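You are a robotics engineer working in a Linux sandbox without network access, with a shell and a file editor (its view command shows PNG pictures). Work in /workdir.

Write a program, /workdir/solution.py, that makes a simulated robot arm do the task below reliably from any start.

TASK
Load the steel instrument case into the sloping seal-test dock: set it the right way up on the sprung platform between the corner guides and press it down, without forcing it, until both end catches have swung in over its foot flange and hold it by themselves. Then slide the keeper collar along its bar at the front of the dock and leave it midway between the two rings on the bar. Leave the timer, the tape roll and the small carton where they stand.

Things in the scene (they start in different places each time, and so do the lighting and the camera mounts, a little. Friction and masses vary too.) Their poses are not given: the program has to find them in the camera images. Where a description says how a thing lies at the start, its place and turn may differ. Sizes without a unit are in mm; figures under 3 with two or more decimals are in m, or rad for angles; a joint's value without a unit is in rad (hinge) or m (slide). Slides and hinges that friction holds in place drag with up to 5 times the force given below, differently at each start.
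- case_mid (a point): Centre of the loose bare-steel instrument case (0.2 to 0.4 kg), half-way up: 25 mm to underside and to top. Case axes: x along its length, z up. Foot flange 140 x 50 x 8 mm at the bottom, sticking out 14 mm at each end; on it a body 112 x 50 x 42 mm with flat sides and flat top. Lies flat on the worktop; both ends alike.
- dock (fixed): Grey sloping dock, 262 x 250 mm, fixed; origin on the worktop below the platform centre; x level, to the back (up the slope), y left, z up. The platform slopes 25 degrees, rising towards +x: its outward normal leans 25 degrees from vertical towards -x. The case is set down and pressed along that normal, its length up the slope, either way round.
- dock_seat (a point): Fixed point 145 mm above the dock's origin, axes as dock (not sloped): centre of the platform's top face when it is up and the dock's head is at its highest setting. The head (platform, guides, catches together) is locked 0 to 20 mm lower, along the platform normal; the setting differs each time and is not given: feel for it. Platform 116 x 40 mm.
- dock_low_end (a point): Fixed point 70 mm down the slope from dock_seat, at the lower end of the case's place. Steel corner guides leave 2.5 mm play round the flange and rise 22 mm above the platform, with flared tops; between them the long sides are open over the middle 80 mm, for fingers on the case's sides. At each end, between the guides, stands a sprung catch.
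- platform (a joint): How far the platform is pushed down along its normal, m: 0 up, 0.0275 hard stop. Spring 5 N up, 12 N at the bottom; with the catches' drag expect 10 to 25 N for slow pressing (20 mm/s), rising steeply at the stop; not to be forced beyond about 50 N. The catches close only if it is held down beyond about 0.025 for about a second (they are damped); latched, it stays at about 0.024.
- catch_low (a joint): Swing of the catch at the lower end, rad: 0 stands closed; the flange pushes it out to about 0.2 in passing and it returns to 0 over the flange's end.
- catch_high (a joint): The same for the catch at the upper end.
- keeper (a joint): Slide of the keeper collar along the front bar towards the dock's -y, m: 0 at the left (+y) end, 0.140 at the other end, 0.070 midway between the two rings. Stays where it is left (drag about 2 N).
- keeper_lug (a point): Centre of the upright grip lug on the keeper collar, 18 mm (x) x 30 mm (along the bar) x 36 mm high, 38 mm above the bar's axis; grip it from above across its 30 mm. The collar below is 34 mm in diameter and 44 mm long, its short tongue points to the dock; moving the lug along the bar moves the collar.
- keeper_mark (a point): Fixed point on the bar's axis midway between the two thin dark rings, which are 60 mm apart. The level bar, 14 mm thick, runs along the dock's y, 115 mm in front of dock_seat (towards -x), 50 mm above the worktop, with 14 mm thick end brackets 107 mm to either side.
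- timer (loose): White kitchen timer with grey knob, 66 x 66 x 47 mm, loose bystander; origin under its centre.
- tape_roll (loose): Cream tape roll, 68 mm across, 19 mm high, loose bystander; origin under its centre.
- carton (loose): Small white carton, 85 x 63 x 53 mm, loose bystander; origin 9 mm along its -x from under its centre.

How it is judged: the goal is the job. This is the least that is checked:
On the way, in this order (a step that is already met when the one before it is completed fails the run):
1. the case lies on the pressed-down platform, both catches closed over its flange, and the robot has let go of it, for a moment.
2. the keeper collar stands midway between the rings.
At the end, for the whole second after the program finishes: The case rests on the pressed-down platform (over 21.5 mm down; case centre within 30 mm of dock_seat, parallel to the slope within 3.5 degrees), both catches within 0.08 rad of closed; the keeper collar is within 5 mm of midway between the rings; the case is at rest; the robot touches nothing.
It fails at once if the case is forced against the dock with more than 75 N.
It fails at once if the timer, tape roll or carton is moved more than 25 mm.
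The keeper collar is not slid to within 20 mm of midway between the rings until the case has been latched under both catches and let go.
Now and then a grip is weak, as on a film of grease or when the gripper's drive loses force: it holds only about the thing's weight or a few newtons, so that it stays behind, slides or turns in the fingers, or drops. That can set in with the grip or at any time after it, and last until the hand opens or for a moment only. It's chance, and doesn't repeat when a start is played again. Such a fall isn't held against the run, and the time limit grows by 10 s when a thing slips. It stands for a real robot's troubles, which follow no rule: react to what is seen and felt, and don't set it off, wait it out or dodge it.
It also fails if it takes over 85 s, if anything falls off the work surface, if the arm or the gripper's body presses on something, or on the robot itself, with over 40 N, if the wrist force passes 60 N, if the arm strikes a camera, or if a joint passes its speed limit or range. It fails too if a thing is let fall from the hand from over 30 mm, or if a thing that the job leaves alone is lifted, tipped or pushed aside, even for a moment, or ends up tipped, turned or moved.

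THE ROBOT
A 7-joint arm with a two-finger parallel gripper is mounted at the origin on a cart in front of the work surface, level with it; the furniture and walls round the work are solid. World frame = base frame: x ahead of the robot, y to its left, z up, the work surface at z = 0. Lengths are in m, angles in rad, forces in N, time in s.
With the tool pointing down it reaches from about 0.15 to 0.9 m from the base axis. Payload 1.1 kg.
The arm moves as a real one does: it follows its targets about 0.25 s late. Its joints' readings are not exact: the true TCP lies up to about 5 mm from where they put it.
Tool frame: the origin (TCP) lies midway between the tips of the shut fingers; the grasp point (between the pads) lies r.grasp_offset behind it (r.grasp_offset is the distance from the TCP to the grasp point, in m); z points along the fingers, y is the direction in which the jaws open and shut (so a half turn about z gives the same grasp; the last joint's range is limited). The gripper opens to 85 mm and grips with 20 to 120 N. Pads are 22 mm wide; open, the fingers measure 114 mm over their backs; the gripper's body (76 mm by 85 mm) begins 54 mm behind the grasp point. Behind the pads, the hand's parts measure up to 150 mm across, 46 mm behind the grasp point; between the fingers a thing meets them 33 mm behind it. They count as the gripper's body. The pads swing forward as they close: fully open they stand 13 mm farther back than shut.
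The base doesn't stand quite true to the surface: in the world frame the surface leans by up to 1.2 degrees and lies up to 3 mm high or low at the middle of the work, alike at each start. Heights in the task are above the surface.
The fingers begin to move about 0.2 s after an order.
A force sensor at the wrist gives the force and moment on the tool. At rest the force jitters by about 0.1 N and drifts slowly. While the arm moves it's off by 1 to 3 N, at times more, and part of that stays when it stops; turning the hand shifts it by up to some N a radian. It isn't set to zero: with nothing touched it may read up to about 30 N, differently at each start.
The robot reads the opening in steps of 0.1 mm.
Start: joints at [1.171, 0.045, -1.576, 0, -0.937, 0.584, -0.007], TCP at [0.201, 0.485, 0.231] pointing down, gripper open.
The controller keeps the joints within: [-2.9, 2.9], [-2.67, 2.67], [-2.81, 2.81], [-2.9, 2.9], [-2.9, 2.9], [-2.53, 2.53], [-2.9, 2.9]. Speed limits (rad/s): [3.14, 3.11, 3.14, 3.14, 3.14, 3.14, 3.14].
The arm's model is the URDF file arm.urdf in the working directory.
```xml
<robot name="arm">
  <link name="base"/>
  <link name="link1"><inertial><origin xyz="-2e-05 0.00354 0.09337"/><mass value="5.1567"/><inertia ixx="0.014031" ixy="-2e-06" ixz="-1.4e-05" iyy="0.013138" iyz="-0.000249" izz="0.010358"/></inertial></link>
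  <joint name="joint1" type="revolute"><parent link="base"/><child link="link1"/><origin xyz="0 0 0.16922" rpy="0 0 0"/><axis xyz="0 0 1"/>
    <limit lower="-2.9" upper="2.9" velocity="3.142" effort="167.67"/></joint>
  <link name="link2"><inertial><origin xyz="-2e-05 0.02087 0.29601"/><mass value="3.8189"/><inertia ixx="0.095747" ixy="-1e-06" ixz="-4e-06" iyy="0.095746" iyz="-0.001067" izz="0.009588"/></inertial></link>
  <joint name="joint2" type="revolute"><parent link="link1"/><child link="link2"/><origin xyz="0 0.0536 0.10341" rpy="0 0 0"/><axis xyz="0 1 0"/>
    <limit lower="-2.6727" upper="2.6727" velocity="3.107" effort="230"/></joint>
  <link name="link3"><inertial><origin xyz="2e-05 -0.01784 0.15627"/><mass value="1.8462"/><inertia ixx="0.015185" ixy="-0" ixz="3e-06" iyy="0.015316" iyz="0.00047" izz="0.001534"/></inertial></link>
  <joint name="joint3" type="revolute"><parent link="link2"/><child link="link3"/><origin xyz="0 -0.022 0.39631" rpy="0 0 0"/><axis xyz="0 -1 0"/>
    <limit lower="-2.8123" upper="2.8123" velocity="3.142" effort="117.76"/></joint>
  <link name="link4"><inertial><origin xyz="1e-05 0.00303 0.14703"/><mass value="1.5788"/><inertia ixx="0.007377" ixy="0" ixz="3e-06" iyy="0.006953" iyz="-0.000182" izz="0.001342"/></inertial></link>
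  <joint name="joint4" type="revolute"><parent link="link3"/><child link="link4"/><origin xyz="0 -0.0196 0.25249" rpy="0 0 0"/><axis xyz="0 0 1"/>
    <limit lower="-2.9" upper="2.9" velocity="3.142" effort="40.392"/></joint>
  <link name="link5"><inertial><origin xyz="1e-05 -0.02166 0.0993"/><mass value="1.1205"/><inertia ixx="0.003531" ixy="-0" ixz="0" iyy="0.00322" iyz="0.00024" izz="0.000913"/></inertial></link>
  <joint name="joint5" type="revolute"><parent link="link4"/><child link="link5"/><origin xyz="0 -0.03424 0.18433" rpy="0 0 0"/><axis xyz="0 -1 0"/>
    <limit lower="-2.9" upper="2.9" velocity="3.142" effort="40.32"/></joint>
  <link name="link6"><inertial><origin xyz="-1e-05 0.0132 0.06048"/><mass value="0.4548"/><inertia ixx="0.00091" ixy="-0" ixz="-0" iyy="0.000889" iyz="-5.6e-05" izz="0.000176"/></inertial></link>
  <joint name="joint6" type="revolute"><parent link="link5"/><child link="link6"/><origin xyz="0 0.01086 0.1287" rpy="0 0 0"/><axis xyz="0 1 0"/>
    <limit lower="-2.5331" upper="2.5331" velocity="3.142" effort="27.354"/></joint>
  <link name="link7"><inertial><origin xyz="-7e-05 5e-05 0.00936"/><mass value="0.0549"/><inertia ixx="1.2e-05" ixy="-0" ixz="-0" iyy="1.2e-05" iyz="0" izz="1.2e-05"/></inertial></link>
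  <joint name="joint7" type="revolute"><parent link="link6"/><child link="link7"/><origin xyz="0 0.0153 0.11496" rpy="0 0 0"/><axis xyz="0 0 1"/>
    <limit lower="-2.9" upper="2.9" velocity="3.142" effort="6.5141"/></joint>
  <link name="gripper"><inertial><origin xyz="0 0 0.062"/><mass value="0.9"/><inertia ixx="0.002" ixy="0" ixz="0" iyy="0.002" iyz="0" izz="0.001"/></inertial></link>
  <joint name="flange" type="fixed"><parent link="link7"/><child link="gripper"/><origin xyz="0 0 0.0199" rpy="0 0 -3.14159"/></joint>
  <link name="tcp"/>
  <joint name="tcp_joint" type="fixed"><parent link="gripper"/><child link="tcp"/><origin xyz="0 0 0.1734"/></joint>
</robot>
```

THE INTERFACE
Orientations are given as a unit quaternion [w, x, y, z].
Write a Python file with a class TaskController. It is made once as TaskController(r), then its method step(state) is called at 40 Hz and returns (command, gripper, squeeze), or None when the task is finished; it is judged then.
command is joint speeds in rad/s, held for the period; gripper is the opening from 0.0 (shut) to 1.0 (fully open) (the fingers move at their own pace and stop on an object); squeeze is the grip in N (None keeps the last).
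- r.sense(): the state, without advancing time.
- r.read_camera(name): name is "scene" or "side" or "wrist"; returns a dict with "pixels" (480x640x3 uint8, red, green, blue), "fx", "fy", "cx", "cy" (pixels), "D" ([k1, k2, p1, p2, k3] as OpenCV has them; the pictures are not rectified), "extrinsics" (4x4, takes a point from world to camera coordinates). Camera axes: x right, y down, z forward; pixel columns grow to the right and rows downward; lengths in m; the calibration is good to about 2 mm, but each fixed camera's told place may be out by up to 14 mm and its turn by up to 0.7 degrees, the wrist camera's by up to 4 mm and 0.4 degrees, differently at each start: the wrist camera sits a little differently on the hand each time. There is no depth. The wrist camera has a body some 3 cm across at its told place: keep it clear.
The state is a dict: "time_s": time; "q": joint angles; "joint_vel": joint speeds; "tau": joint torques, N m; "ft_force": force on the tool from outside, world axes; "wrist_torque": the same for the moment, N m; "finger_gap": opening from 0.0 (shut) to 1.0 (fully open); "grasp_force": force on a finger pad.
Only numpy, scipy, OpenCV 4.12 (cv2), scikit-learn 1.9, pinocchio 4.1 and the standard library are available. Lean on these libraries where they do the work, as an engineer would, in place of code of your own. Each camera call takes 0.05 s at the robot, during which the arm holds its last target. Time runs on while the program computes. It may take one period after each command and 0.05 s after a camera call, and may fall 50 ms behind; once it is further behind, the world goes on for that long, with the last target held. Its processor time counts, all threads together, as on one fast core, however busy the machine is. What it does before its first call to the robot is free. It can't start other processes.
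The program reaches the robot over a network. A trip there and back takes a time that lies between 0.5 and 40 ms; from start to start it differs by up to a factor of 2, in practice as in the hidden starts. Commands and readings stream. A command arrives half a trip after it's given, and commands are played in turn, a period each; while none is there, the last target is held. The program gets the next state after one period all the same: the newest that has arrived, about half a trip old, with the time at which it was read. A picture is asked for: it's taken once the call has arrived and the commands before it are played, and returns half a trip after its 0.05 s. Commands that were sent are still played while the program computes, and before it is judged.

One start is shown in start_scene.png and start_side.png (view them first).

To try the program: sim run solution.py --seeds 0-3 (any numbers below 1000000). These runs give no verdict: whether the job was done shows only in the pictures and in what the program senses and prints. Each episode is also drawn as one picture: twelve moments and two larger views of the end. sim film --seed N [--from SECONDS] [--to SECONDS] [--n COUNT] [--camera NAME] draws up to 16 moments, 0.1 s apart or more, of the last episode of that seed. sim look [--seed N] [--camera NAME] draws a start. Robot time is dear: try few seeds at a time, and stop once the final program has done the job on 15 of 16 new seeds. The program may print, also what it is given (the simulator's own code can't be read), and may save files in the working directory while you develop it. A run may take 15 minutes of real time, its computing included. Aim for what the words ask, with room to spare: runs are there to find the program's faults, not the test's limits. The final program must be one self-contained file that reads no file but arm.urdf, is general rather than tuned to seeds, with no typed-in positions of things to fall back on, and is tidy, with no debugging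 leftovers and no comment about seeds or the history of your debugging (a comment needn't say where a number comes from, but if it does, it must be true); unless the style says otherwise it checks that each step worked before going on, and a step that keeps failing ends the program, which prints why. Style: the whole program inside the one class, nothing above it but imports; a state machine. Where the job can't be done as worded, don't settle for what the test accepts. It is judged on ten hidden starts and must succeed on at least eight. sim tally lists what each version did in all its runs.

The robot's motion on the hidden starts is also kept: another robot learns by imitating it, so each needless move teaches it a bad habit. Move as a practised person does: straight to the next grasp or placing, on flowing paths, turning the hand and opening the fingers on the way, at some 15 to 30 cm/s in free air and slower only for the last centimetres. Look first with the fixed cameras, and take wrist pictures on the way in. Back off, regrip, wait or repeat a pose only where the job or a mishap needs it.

View /workdir/start_scene.png

View /workdir/start_side.png

```bash
cd /workdir; ls -la; sim --help; sim run --help; sim look --help; sim film --help; nproc; python --version
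```

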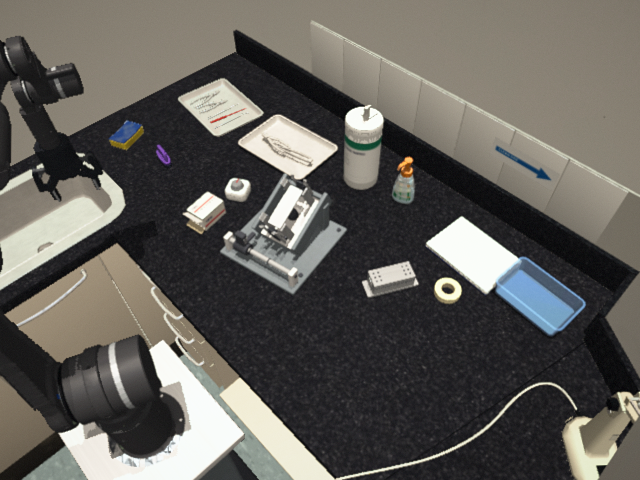

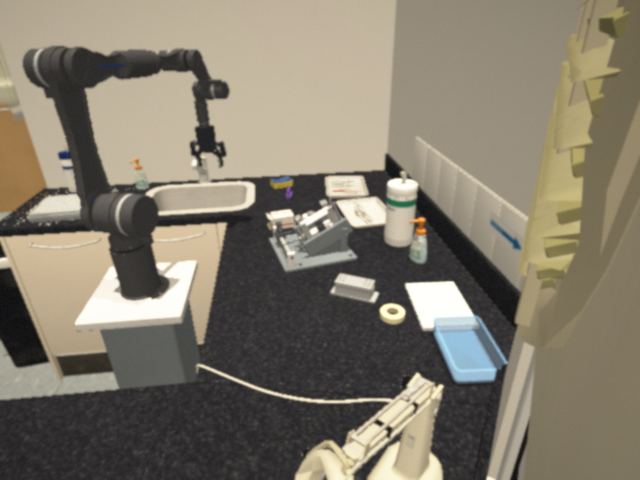

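```text
total 912
drwxr-xr-x  3 agent agent   4096 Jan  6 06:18 .
drwxr-xr-x 23 root  root    4096 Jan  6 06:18 ..
-rw-r--r--  1 agent agent   3468 Jan  1  1970 arm.urdf
drwxr-xr-x  2 agent agent   4096 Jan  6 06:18 pics
-rw-r--r--  1 agent agent 496068 Jan  1  1970 start_scene.png
-rw-r--r--  1 agent agent 413966 Jan  1  1970 start_side.png
usage: sim [-h] {run,look,film,tally} ...

positional arguments:
  {run,look,film,tally}

options:
  -h, --help            show this help message and exit
usage: sim run [-h] [--seeds SEEDS] [--film] program

positional arguments:
  program

options:
  -h, --help     show this help message and exit
  --seeds SEEDS
  --film
usage: sim look [-h] [--seed SEED] [--camera CAMERA]

options:
  -h, --help       show this help message and exit
  --seed SEED
  --camera CAMERA
usage: sim film [-h] [--seed SEED] [--from START] [--to STOP] [--n N]
                [--camera CAMERA]

options:
  -h, --help       show this help message and exit
  --seed SEED
  --from START
  --to STOP
  --n N
  --camera CAMERA
4
Python 3.13.15
```

```bash
cd /workdir; ls pics; for s in 0 1 2 3; do sim look --seed $s; done; sim look --seed 0 --camera wrist; ls -la pics; sim tally; python -c "import matplotlib" ; pip list 2>/dev/null
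```

```text
picture: /workdir/pics/look_1.png
picture: /workdir/pics/look_2.png
picture: /workdir/pics/look_3.png
picture: /workdir/pics/look_4.png
picture: /workdir/pics/look_5.png
total 2376
drwxr-xr-x 2 agent agent   4096 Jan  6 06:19 .
drwxr-xr-x 3 agent agent   4096 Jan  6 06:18 ..
-rw-r--r-- 1 agent agent 477858 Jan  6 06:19 look_1.png
-rw-r--r-- 1 agent agent 493768 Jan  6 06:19 look_2.png
-rw-r--r-- 1 agent agent 492024 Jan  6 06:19 look_3.png
-rw-r--r-- 1 agent agent 491405 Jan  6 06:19 look_4.png
-rw-r--r-- 1 agent agent 460430 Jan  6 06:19 look_5.png
no runs yet
Traceback (most recent call last):
  File "<string>", line 1, in <module>
    import matplotlib
ModuleNotFoundError: No module named 'matplotlib'
```

```bash
cd /workdir; python -c "
import cv2,numpy as np
a=[cv2.imread(f'pics/look_{i}.png') for i in range(1,6)]
print([x.shape for x in a])
cv2.imwrite('m.png',np.vstack([np.hstack(a[:2]),np.hstack(a[2:4])]))"
```

View /workdir/m.png

View /workdir/pics/look_5.png

```text
[(480, 640, 3), (480, 640, 3), (480, 640, 3), (480, 640, 3), (480, 640, 3)]
```

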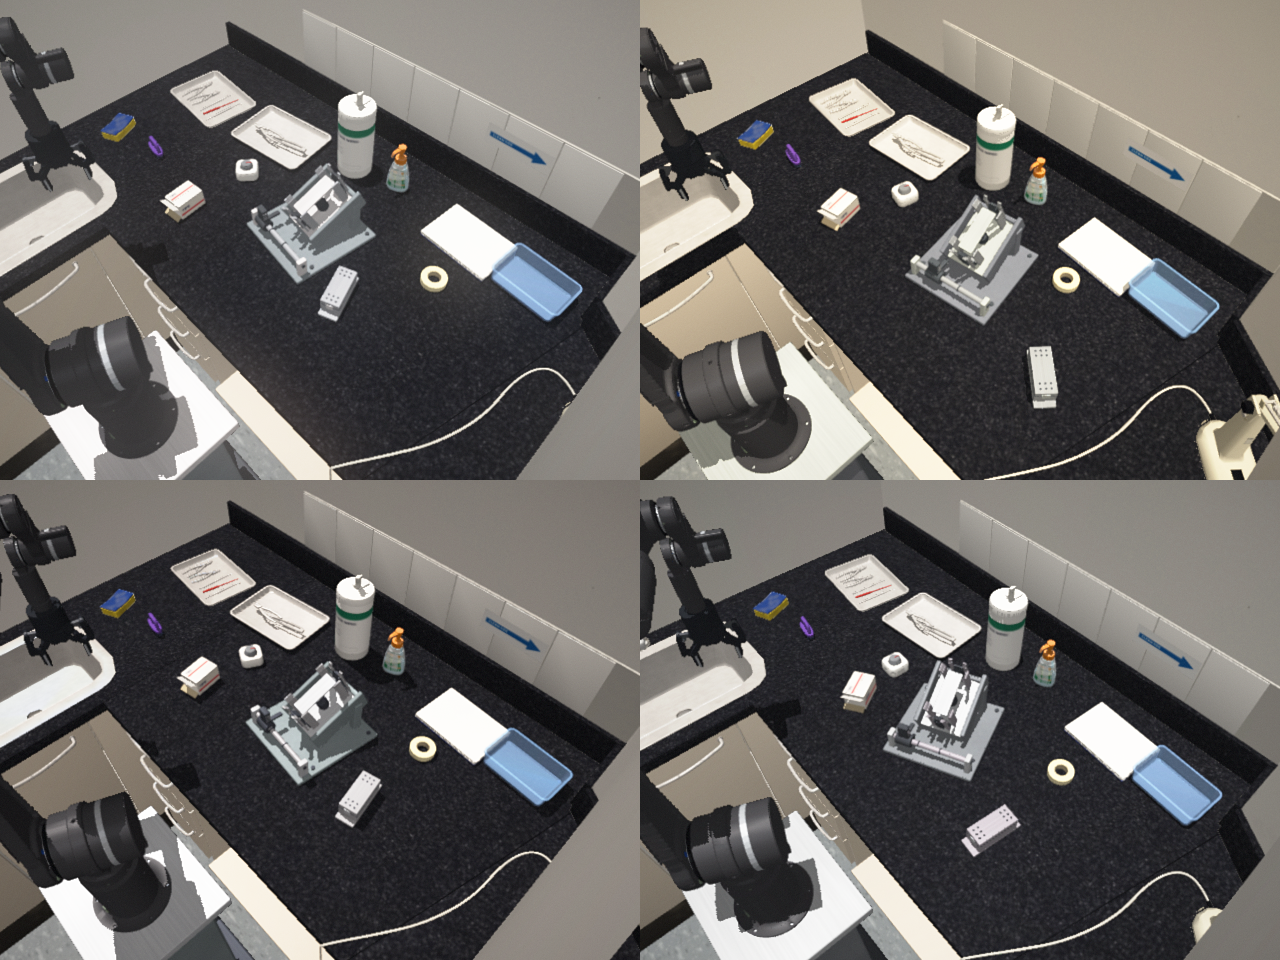

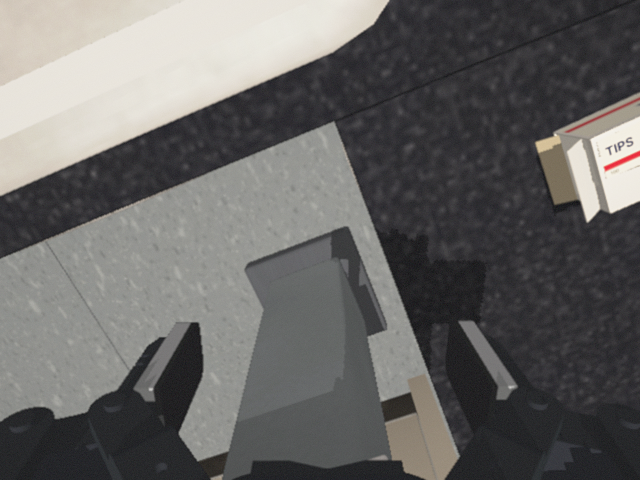

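```bash
cd /workdir; mkdir -p d; cat > probe.py <<'E'
import numpy as np, pickle, time, os, glob
class TaskController:
    def __init__(s,r):
        s.r=r
    def step(s,st):
        r=s.r
        out={n:r.read_camera(n) for n in("scene","side","wrist")}
        out['st']=st; out['go']=r.grasp_offset
        n=len(glob.glob('/workdir/d/p_*.pkl'))
        pickle.dump(out,open(f'/workdir/d/p_{n}.pkl','wb'))
        print(n,os.getcwd(),r.grasp_offset,[a for a in dir(r) if a[0]!='_'])
        if n==0:
          print(st)
          for k in("scene","side","wrist"): print(k,{a:b for a,b in out[k].items() if a!='pixels'})
        return None
E
sim run probe.py --seeds 0-0; ls d
```

```text
seed 0: ran (1.5 s)
  peaks (forces smoothed over 0.04 s; joint_speed as a share of its limit): {'wrist_N': 0.02, 'joint_speed': 0.0}
  printed:
    0 /workdir 0.0187 ['IKError', 'grasp_offset', 'read_camera', 'sense']
    {'time_s': 0.0, 'q': array([ 1.17048719e+00,  4.52031483e-02, -1.57650834e+00,  8.67523913e-05,
           -9.36928632e-01,  5.84350622e-01, -7.46811275e-03]), 'joint_vel': array([-0.00082591, -0.00040994, -0.00103044, -0.00032713,  0.00027772,
            0.0017053 ,  0.00041911]), 'tau': array([-1.95789542e-01, -2.33868865e+01,  2.13225284e+01, -7.20883983e-01,
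            1.46242399e+00,  3.46980717e-02,  1.94366612e-02]), 'ft_force': array([  4.52212393,   8.82070616, -14.78292308]), 'wrist_torque': array([ 0.21319553, -0.27055331, -0.09829803]), 'grasp_force': 0.0, 'finger_gap': 0.9995901639344263}
    scene {'fx': 511.09693540560966, 'fy': 511.09693540560966, 'cx': 319.82581444719966, 'cy': 241.06282660979133, 'D': array([-0.04585117,  0.        ,  0.        ,  0.        ,  0.        ]), 'extrinsics': array([[ 0.70666844, -0.70635196, -0.0410686 , -0.38766881],
           [-0.56820044, -0.53195159, -0.62783419,  0.39270266],
           [ 0.4216254 ,  0.46700581, -0.77726289,  1.11191752],
           [ 0.        ,  0.        ,  0.        ,  1.        ]])}
    side {'fx': 414.20576938228857, 'fy': 414.20576938228857, 'cx': 313.0722011168589, 'cy': 234.5952219196044, 'D': array([-0.00540208,  0.        ,  0.        ,  0.        ,  0.        ]), 'extrinsics': array([[ 0.99271313, -0.11618504, -0.03196354, -0.55972217],
           [-0.08056094, -0.4426398 , -0.89307331,  0.15033182],
           [ 0.08961343,  0.88914062, -0.44877432,  1.29742902],
           [ 0.        ,  0.        ,  0.        ,  1.        ]])}
    wrist {'fx': 422.7890894079914, 'fy': 422.7890894079914, 'cx': 322.8190222497465, 'cy': 234.75381894486702, 'D': array([-0.01518852,  0.        ,  0.        ,  0.        ,  0.        ]), 'extrinsics': array([[ 9.23709956e-01, -3.83092564e-01,  6.32799140e-05,
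            -2.91001068e-04],
           [-3.64059891e-01, -8.77767073e-01,  3.11424729e-01,
             4.58351495e-01],
           [-1.19248953e-01, -2.87689161e-01, -9.50270821e-01,
             5.42684206e-01],
           [ 0.00000000e+00,  0.00000000e+00,  0.00000000e+00,
             1.00000000e+00]])}
1 run
p_0.pkl
```

```bash
cd /workdir; cat > k.py <<'E'
import numpy as np, pinocchio as pin, pickle, cv2
np.set_printoptions(precision=4,suppress=True,linewidth=150)
m=pin.buildModelFromUrdf('arm.urdf'); d=m.createData(); fid=m.getFrameId('tcp')
def fk(q):
    pin.framesForwardKinematics(m,d,np.array(q,float)); return d.oMf[fid].homogeneous.copy()
def back(c,uv,z):
    K=np.array([[c['fx'],0,c['cx']],[0,c['fy'],c['cy']],[0,0,1]])
    n=cv2.undistortPoints(np.array(uv,float).reshape(-1,1,2),K,c['D']).reshape(-1,2)
    T=np.linalg.inv(c['extrinsics']); r=np.c_[n,np.ones(len(n))]@T[:3,:3].T
    return T[:3,3]+r*((z-T[2,3])/r[:,2])[:,None]
E
python -c "
from k import *
p=pickle.load(open('d/p_0.pkl','rb'))
T=fk(p['st']['q']);print(T)
print(np.linalg.inv(T)@np.linalg.inv(p['wrist']['extrinsics']))
for n in ('scene','side'): print(np.linalg.inv(p[n]['extrinsics'])[:3,3])
print(back(p['scene'],[(247,226),(300,283),(375,233),(339,290),(433,278),(355,170),(398,190),(183,205)],0.008))
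for i in range(1,8): print(d.oMi[i].translation)
im=p['scene']['pixels'][140:340,220:400,::-1]
cv2.imwrite('m.png',cv2.resize(im,None,fx=5,fy=5,interpolation=cv2.INTER_CUBIC))
"
```

View /workdir/m.png

```text
[[ 0.3828  0.9238 -0.0006  0.2008]
 [ 0.9238 -0.3828 -0.0013  0.4846]
 [-0.0014 -0.0001 -1.      0.2306]
 [ 0.      0.      0.      1.    ]]
[[-0.0003 -0.9507 -0.3101  0.0798]
 [ 1.     -0.0003  0.0001  0.0005]
 [-0.0002 -0.3101  0.9507 -0.1425]
 [ 0.      0.      0.      1.    ]]
[ 0.0283 -0.5842  1.0949]
[ 0.4515 -1.1521  0.6986]
[[ 0.5156  0.2581  0.008 ]
 [ 0.4849  0.008   0.008 ]
 [ 0.7422 -0.0222  0.008 ]
 [ 0.5383 -0.0795  0.008 ]
 [ 0.7303 -0.2293  0.008 ]
 [ 0.8903  0.1884  0.008 ]
 [ 0.9131  0.0371  0.008 ]
 [ 0.4379  0.4615  0.008 ]]
[0.     0.     0.1692]
[-0.0494  0.0209  0.2726]
[-0.0221  0.0288  0.6685]
[0.0942 0.2534 0.6557]
[0.1975 0.4096 0.6463]
[0.2151 0.4791 0.5389]
[0.2009 0.4849 0.4239]
```

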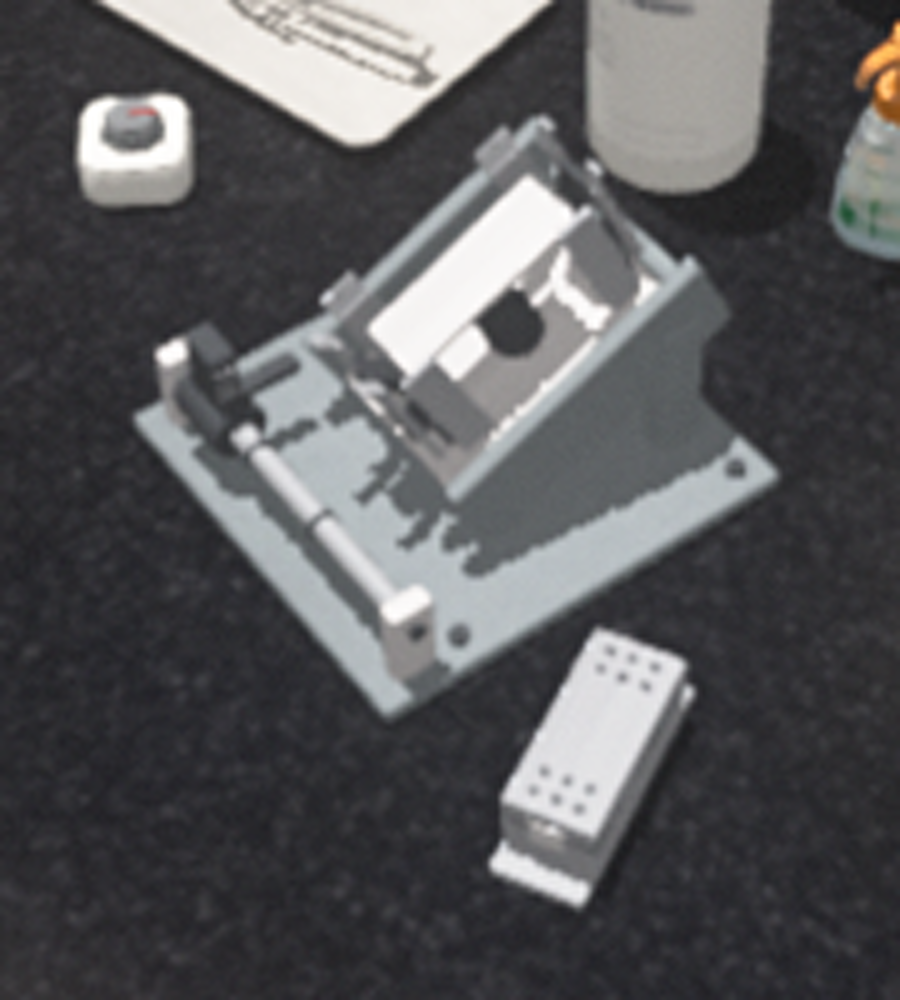

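```bash
cd /workdir; cat > survey.py <<'E'
import numpy as np, pickle, pinocchio as pin
from scipy.spatial.transform import Rotation as Rot
class TaskController:
    def __init__(s,r):
        s.r=r; s.m=pin.buildModelFromUrdf('arm.urdf'); s.d=s.m.createData(); s.f=s.m.getFrameId('tcp'); s.g=None; s.log=[]; s.pics=[]
    def fk(s,q):
        pin.framesForwardKinematics(s.m,s.d,q); return s.d.oMf[s.f].homogeneous.copy()
    def ik(s,p,R):
        q=s.q.copy()
        for i in range(3):
            T=s.fk(q); e=np.r_[p-T[:3,3],pin.log3(R@T[:3,:3].T)]
            J=pin.computeFrameJacobian(s.m,s.d,q,s.f,pin.LOCAL_WORLD_ALIGNED)
            q+=J.T@np.linalg.solve(J@J.T+1e-5*np.eye(6),e)
        return q
    def move(s,p,R,T,snap=False):
        T0=s.fk(s.q); w=pin.log3(R@T0[:3,:3].T); n=int(T*40)
        for i in range(1,n+1):
            u=i/n; u=u*u*(3-2*u)
            q=s.ik(T0[:3,3]+(p-T0[:3,3])*u,pin.exp3(w*u)@T0[:3,:3]); v=(q-s.q)*40; s.q=q
            if snap and i%12==0: s.snap('mov')
            yield v
    def snap(s,tag):
        c=s.r.read_camera('wrist'); c['st']=s.r.sense(); c['tag']=tag; c['qc']=s.q.copy(); s.pics.append(c)
    def run(s):
        fixed={n:s.r.read_camera(n) for n in('scene','side')}
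        o=np.array([0.63,0.118,0]); yaw=np.radians(-6.8); Rd=Rot.from_euler('z',yaw).as_matrix()
        def R(y,t,roll=0): return Rd@Rot.from_euler('ZYX',[y,-t,roll],degrees=True).as_matrix()@np.diag([1,-1,-1.])
        n=np.array([-np.sin(.436),0,np.cos(.436)]); seat=np.array([0,0,.145])
        V=[((-.1,.12,.30),R(30,10),2.2),((-.05,0,.30),R(0,10),1.2),(seat+.13*n,R(0,25),1),(seat+.07*n,R(0,25),.7),((-.115,.07,.2),R(0,0),1.2),((-.14,0,.2),R(0,0),.8),((-.1,-.1,.25),R(0,20,25),1.2),((0,-.1,.24),R(90,30),1.8),((0,0,.26),R(90,15),1.),((0.03,0,.28),R(0,0),1.6),((-.07,-.22,.22),R(0,0),1.5),((-.07,-.22,.13),R(0,0),.8)]
        for p,Rm,T in V:
            yield from s.move(o+Rd@np.array(p),Rm,T,T>1.4)
            for i in range(20): yield np.zeros(7)
            s.snap('rest')
        pickle.dump((fixed,s.pics,s.log),open('d/survey0.pkl','wb'))
    def step(s,st):
        if s.g is None: s.q=st['q'].copy(); s.g=s.run()
        s.log.append((st,s.q.copy()))
        v=next(s.g,None)
        return None if v is None else (v,1.0,None)
E
sim run survey.py --seeds 0-0; python -c "
from k import *
f,P,L=pickle.load(open('d/survey0.pkl','rb'))
R=[p for p in P if p['tag']=='rest']
print([(i,p['tag']) for i,p in enumerate(P)])
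a=[p['pixels'][...,::-1] for p in R]
cv2.imwrite('m.png',np.vstack([np.hstack(a[i:i+3]) for i in (0,3)]))
cv2.imwrite('m2.png',np.vstack([np.hstack(a[i:i+3]) for i in (6,9)]))
"
```

View /workdir/m.png

View /workdir/m2.png

```text
seed 0: ran (24.77 s)
  peaks (forces smoothed over 0.04 s; joint_speed as a share of its limit): {'wrist_N': 0.64, 'joint_speed': 0.45}
seed 0 drawn, picture: /workdir/pics/film_2_0.png
1 run
[(0, 'mov'), (1, 'mov'), (2, 'mov'), (3, 'mov'), (4, 'mov'), (5, 'mov'), (6, 'mov'), (7, 'rest'), (8, 'rest'), (9, 'rest'), (10, 'rest'), (11, 'rest'), (12, 'rest'), (13, 'rest'), (14, 'mov'), (15, 'mov'), (16, 'mov'), (17, 'mov'), (18, 'mov'), (19, 'mov'), (20, 'rest'), (21, 'rest'), (22, 'mov'), (23, 'mov'), (24, 'mov'), (25, 'mov'), (26, 'mov'), (27, 'rest'), (28, 'mov'), (29, 'mov'), (30, 'mov'), (31, 'mov'), (32, 'mov'), (33, 'rest'), (34, 'rest')]
```

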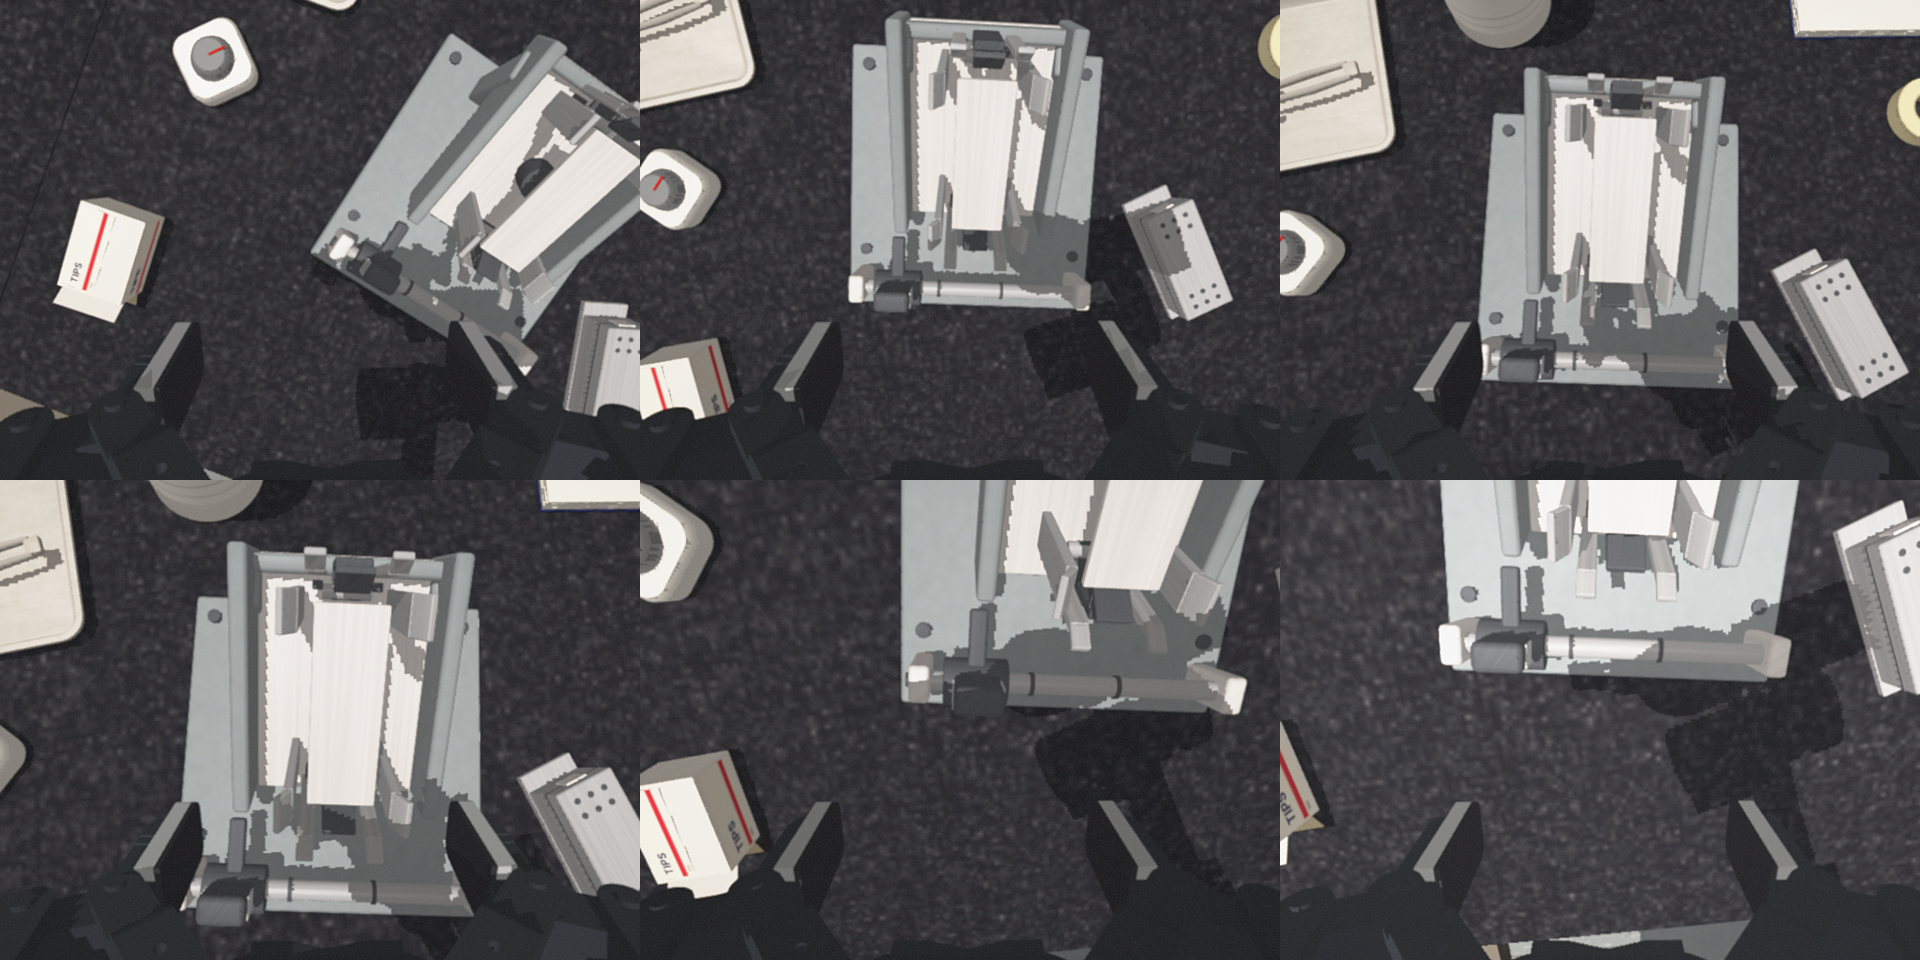

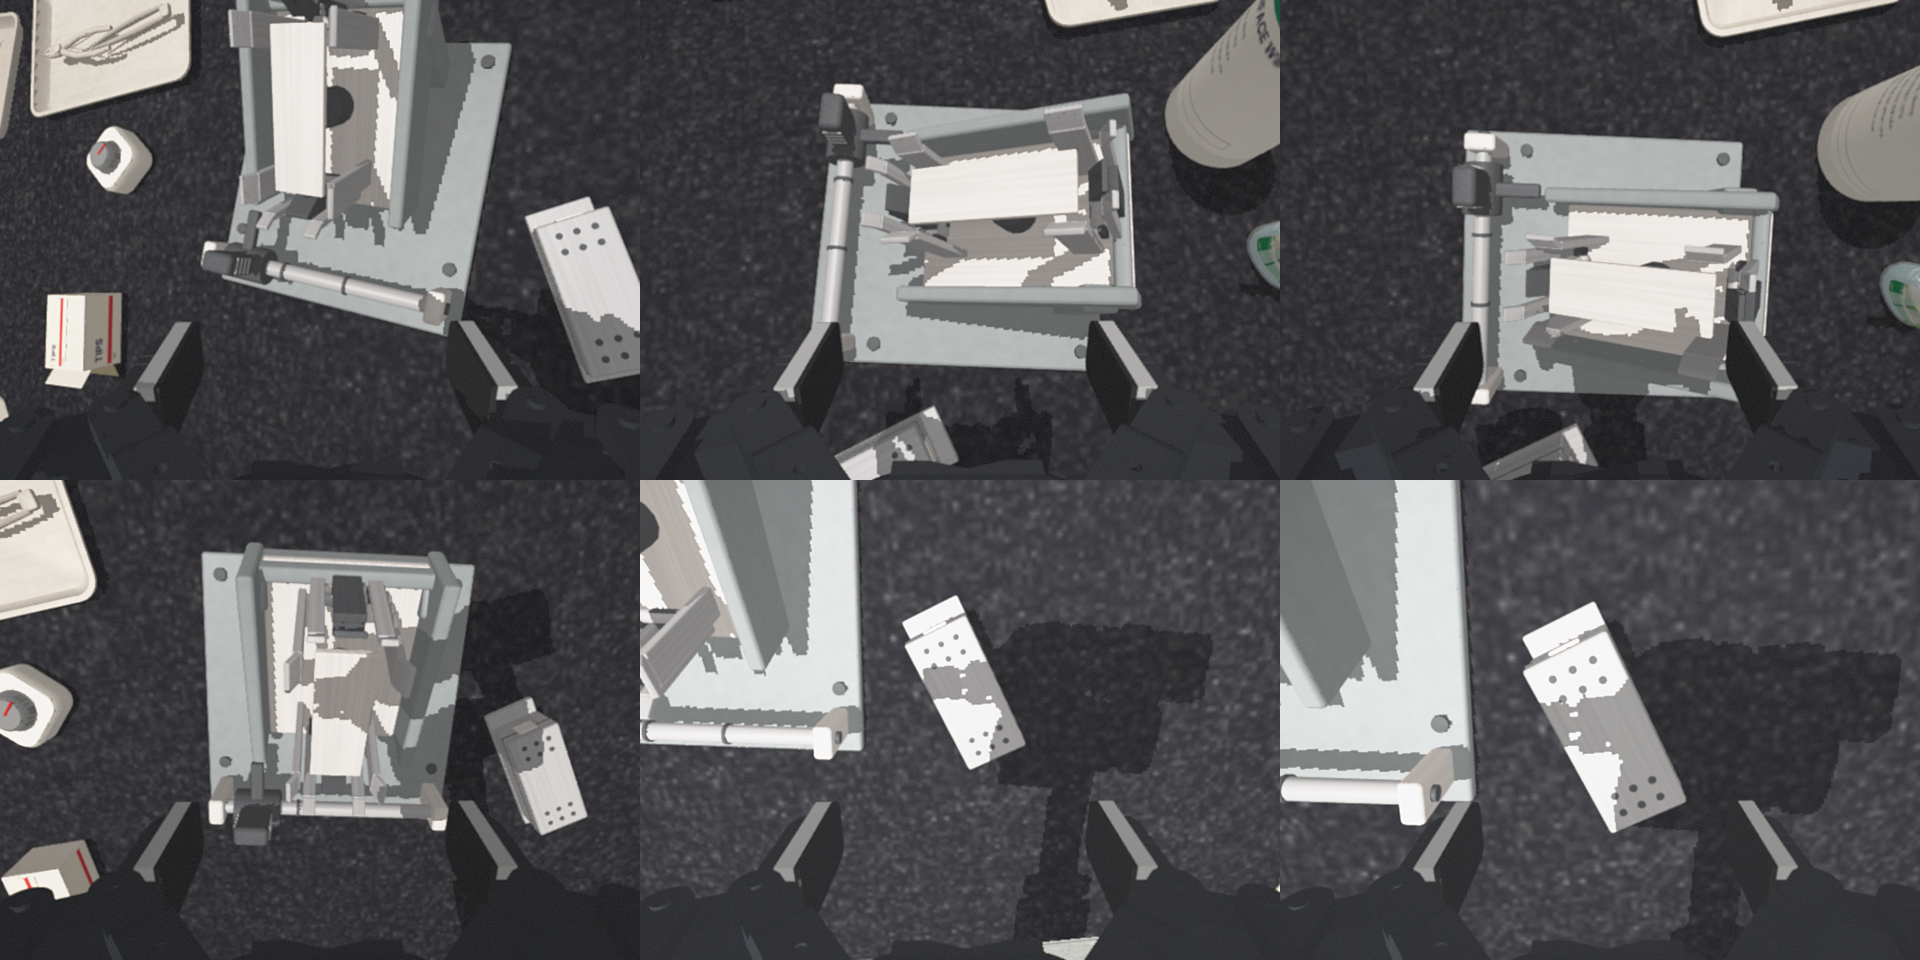

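```bash
cd /workdir; cat >> k.py <<'E'
def zoom(im,x0,y0,x1,y1,s=3,gam=0.8):
    z=cv2.resize(im[y0:y1,x0:x1,::-1],None,fx=s,fy=s,interpolation=cv2.INTER_CUBIC)
    z=(255*(z/255.)**gam).astype(np.uint8)
    for x in range((x0+19)//20*20,x1,20): cv2.putText(z,str(x),(int((x-x0+.5)*s)-12,12),0,.4,(0,255,255)); cv2.line(z,(int((x-x0+.5)*s),14),(int((x-x0+.5)*s),24),(0,255,255))
    for y in range((y0+19)//20*20,y1,20): cv2.putText(z,str(y),(0,int((y-y0+.5)*s)+4),0,.4,(0,255,255)); cv2.line(z,(26,int((y-y0+.5)*s)),(36,int((y-y0+.5)*s)),(0,255,255))
    return z
E
python -c "
from k import *
f,P,L=pickle.load(open('d/survey0.pkl','rb'))
cv2.imwrite('m.png',np.hstack([zoom(P[10]['pixels'],160,40,500,460),zoom(P[13]['pixels'],200,0,540,420)]))
cv2.imwrite('m2.png',np.hstack([zoom(P[20]['pixels'],160,60,520,400),zoom(P[21]['pixels'],160,80,520,420)]))
"
```

View /workdir/m.png

View /workdir/m2.png

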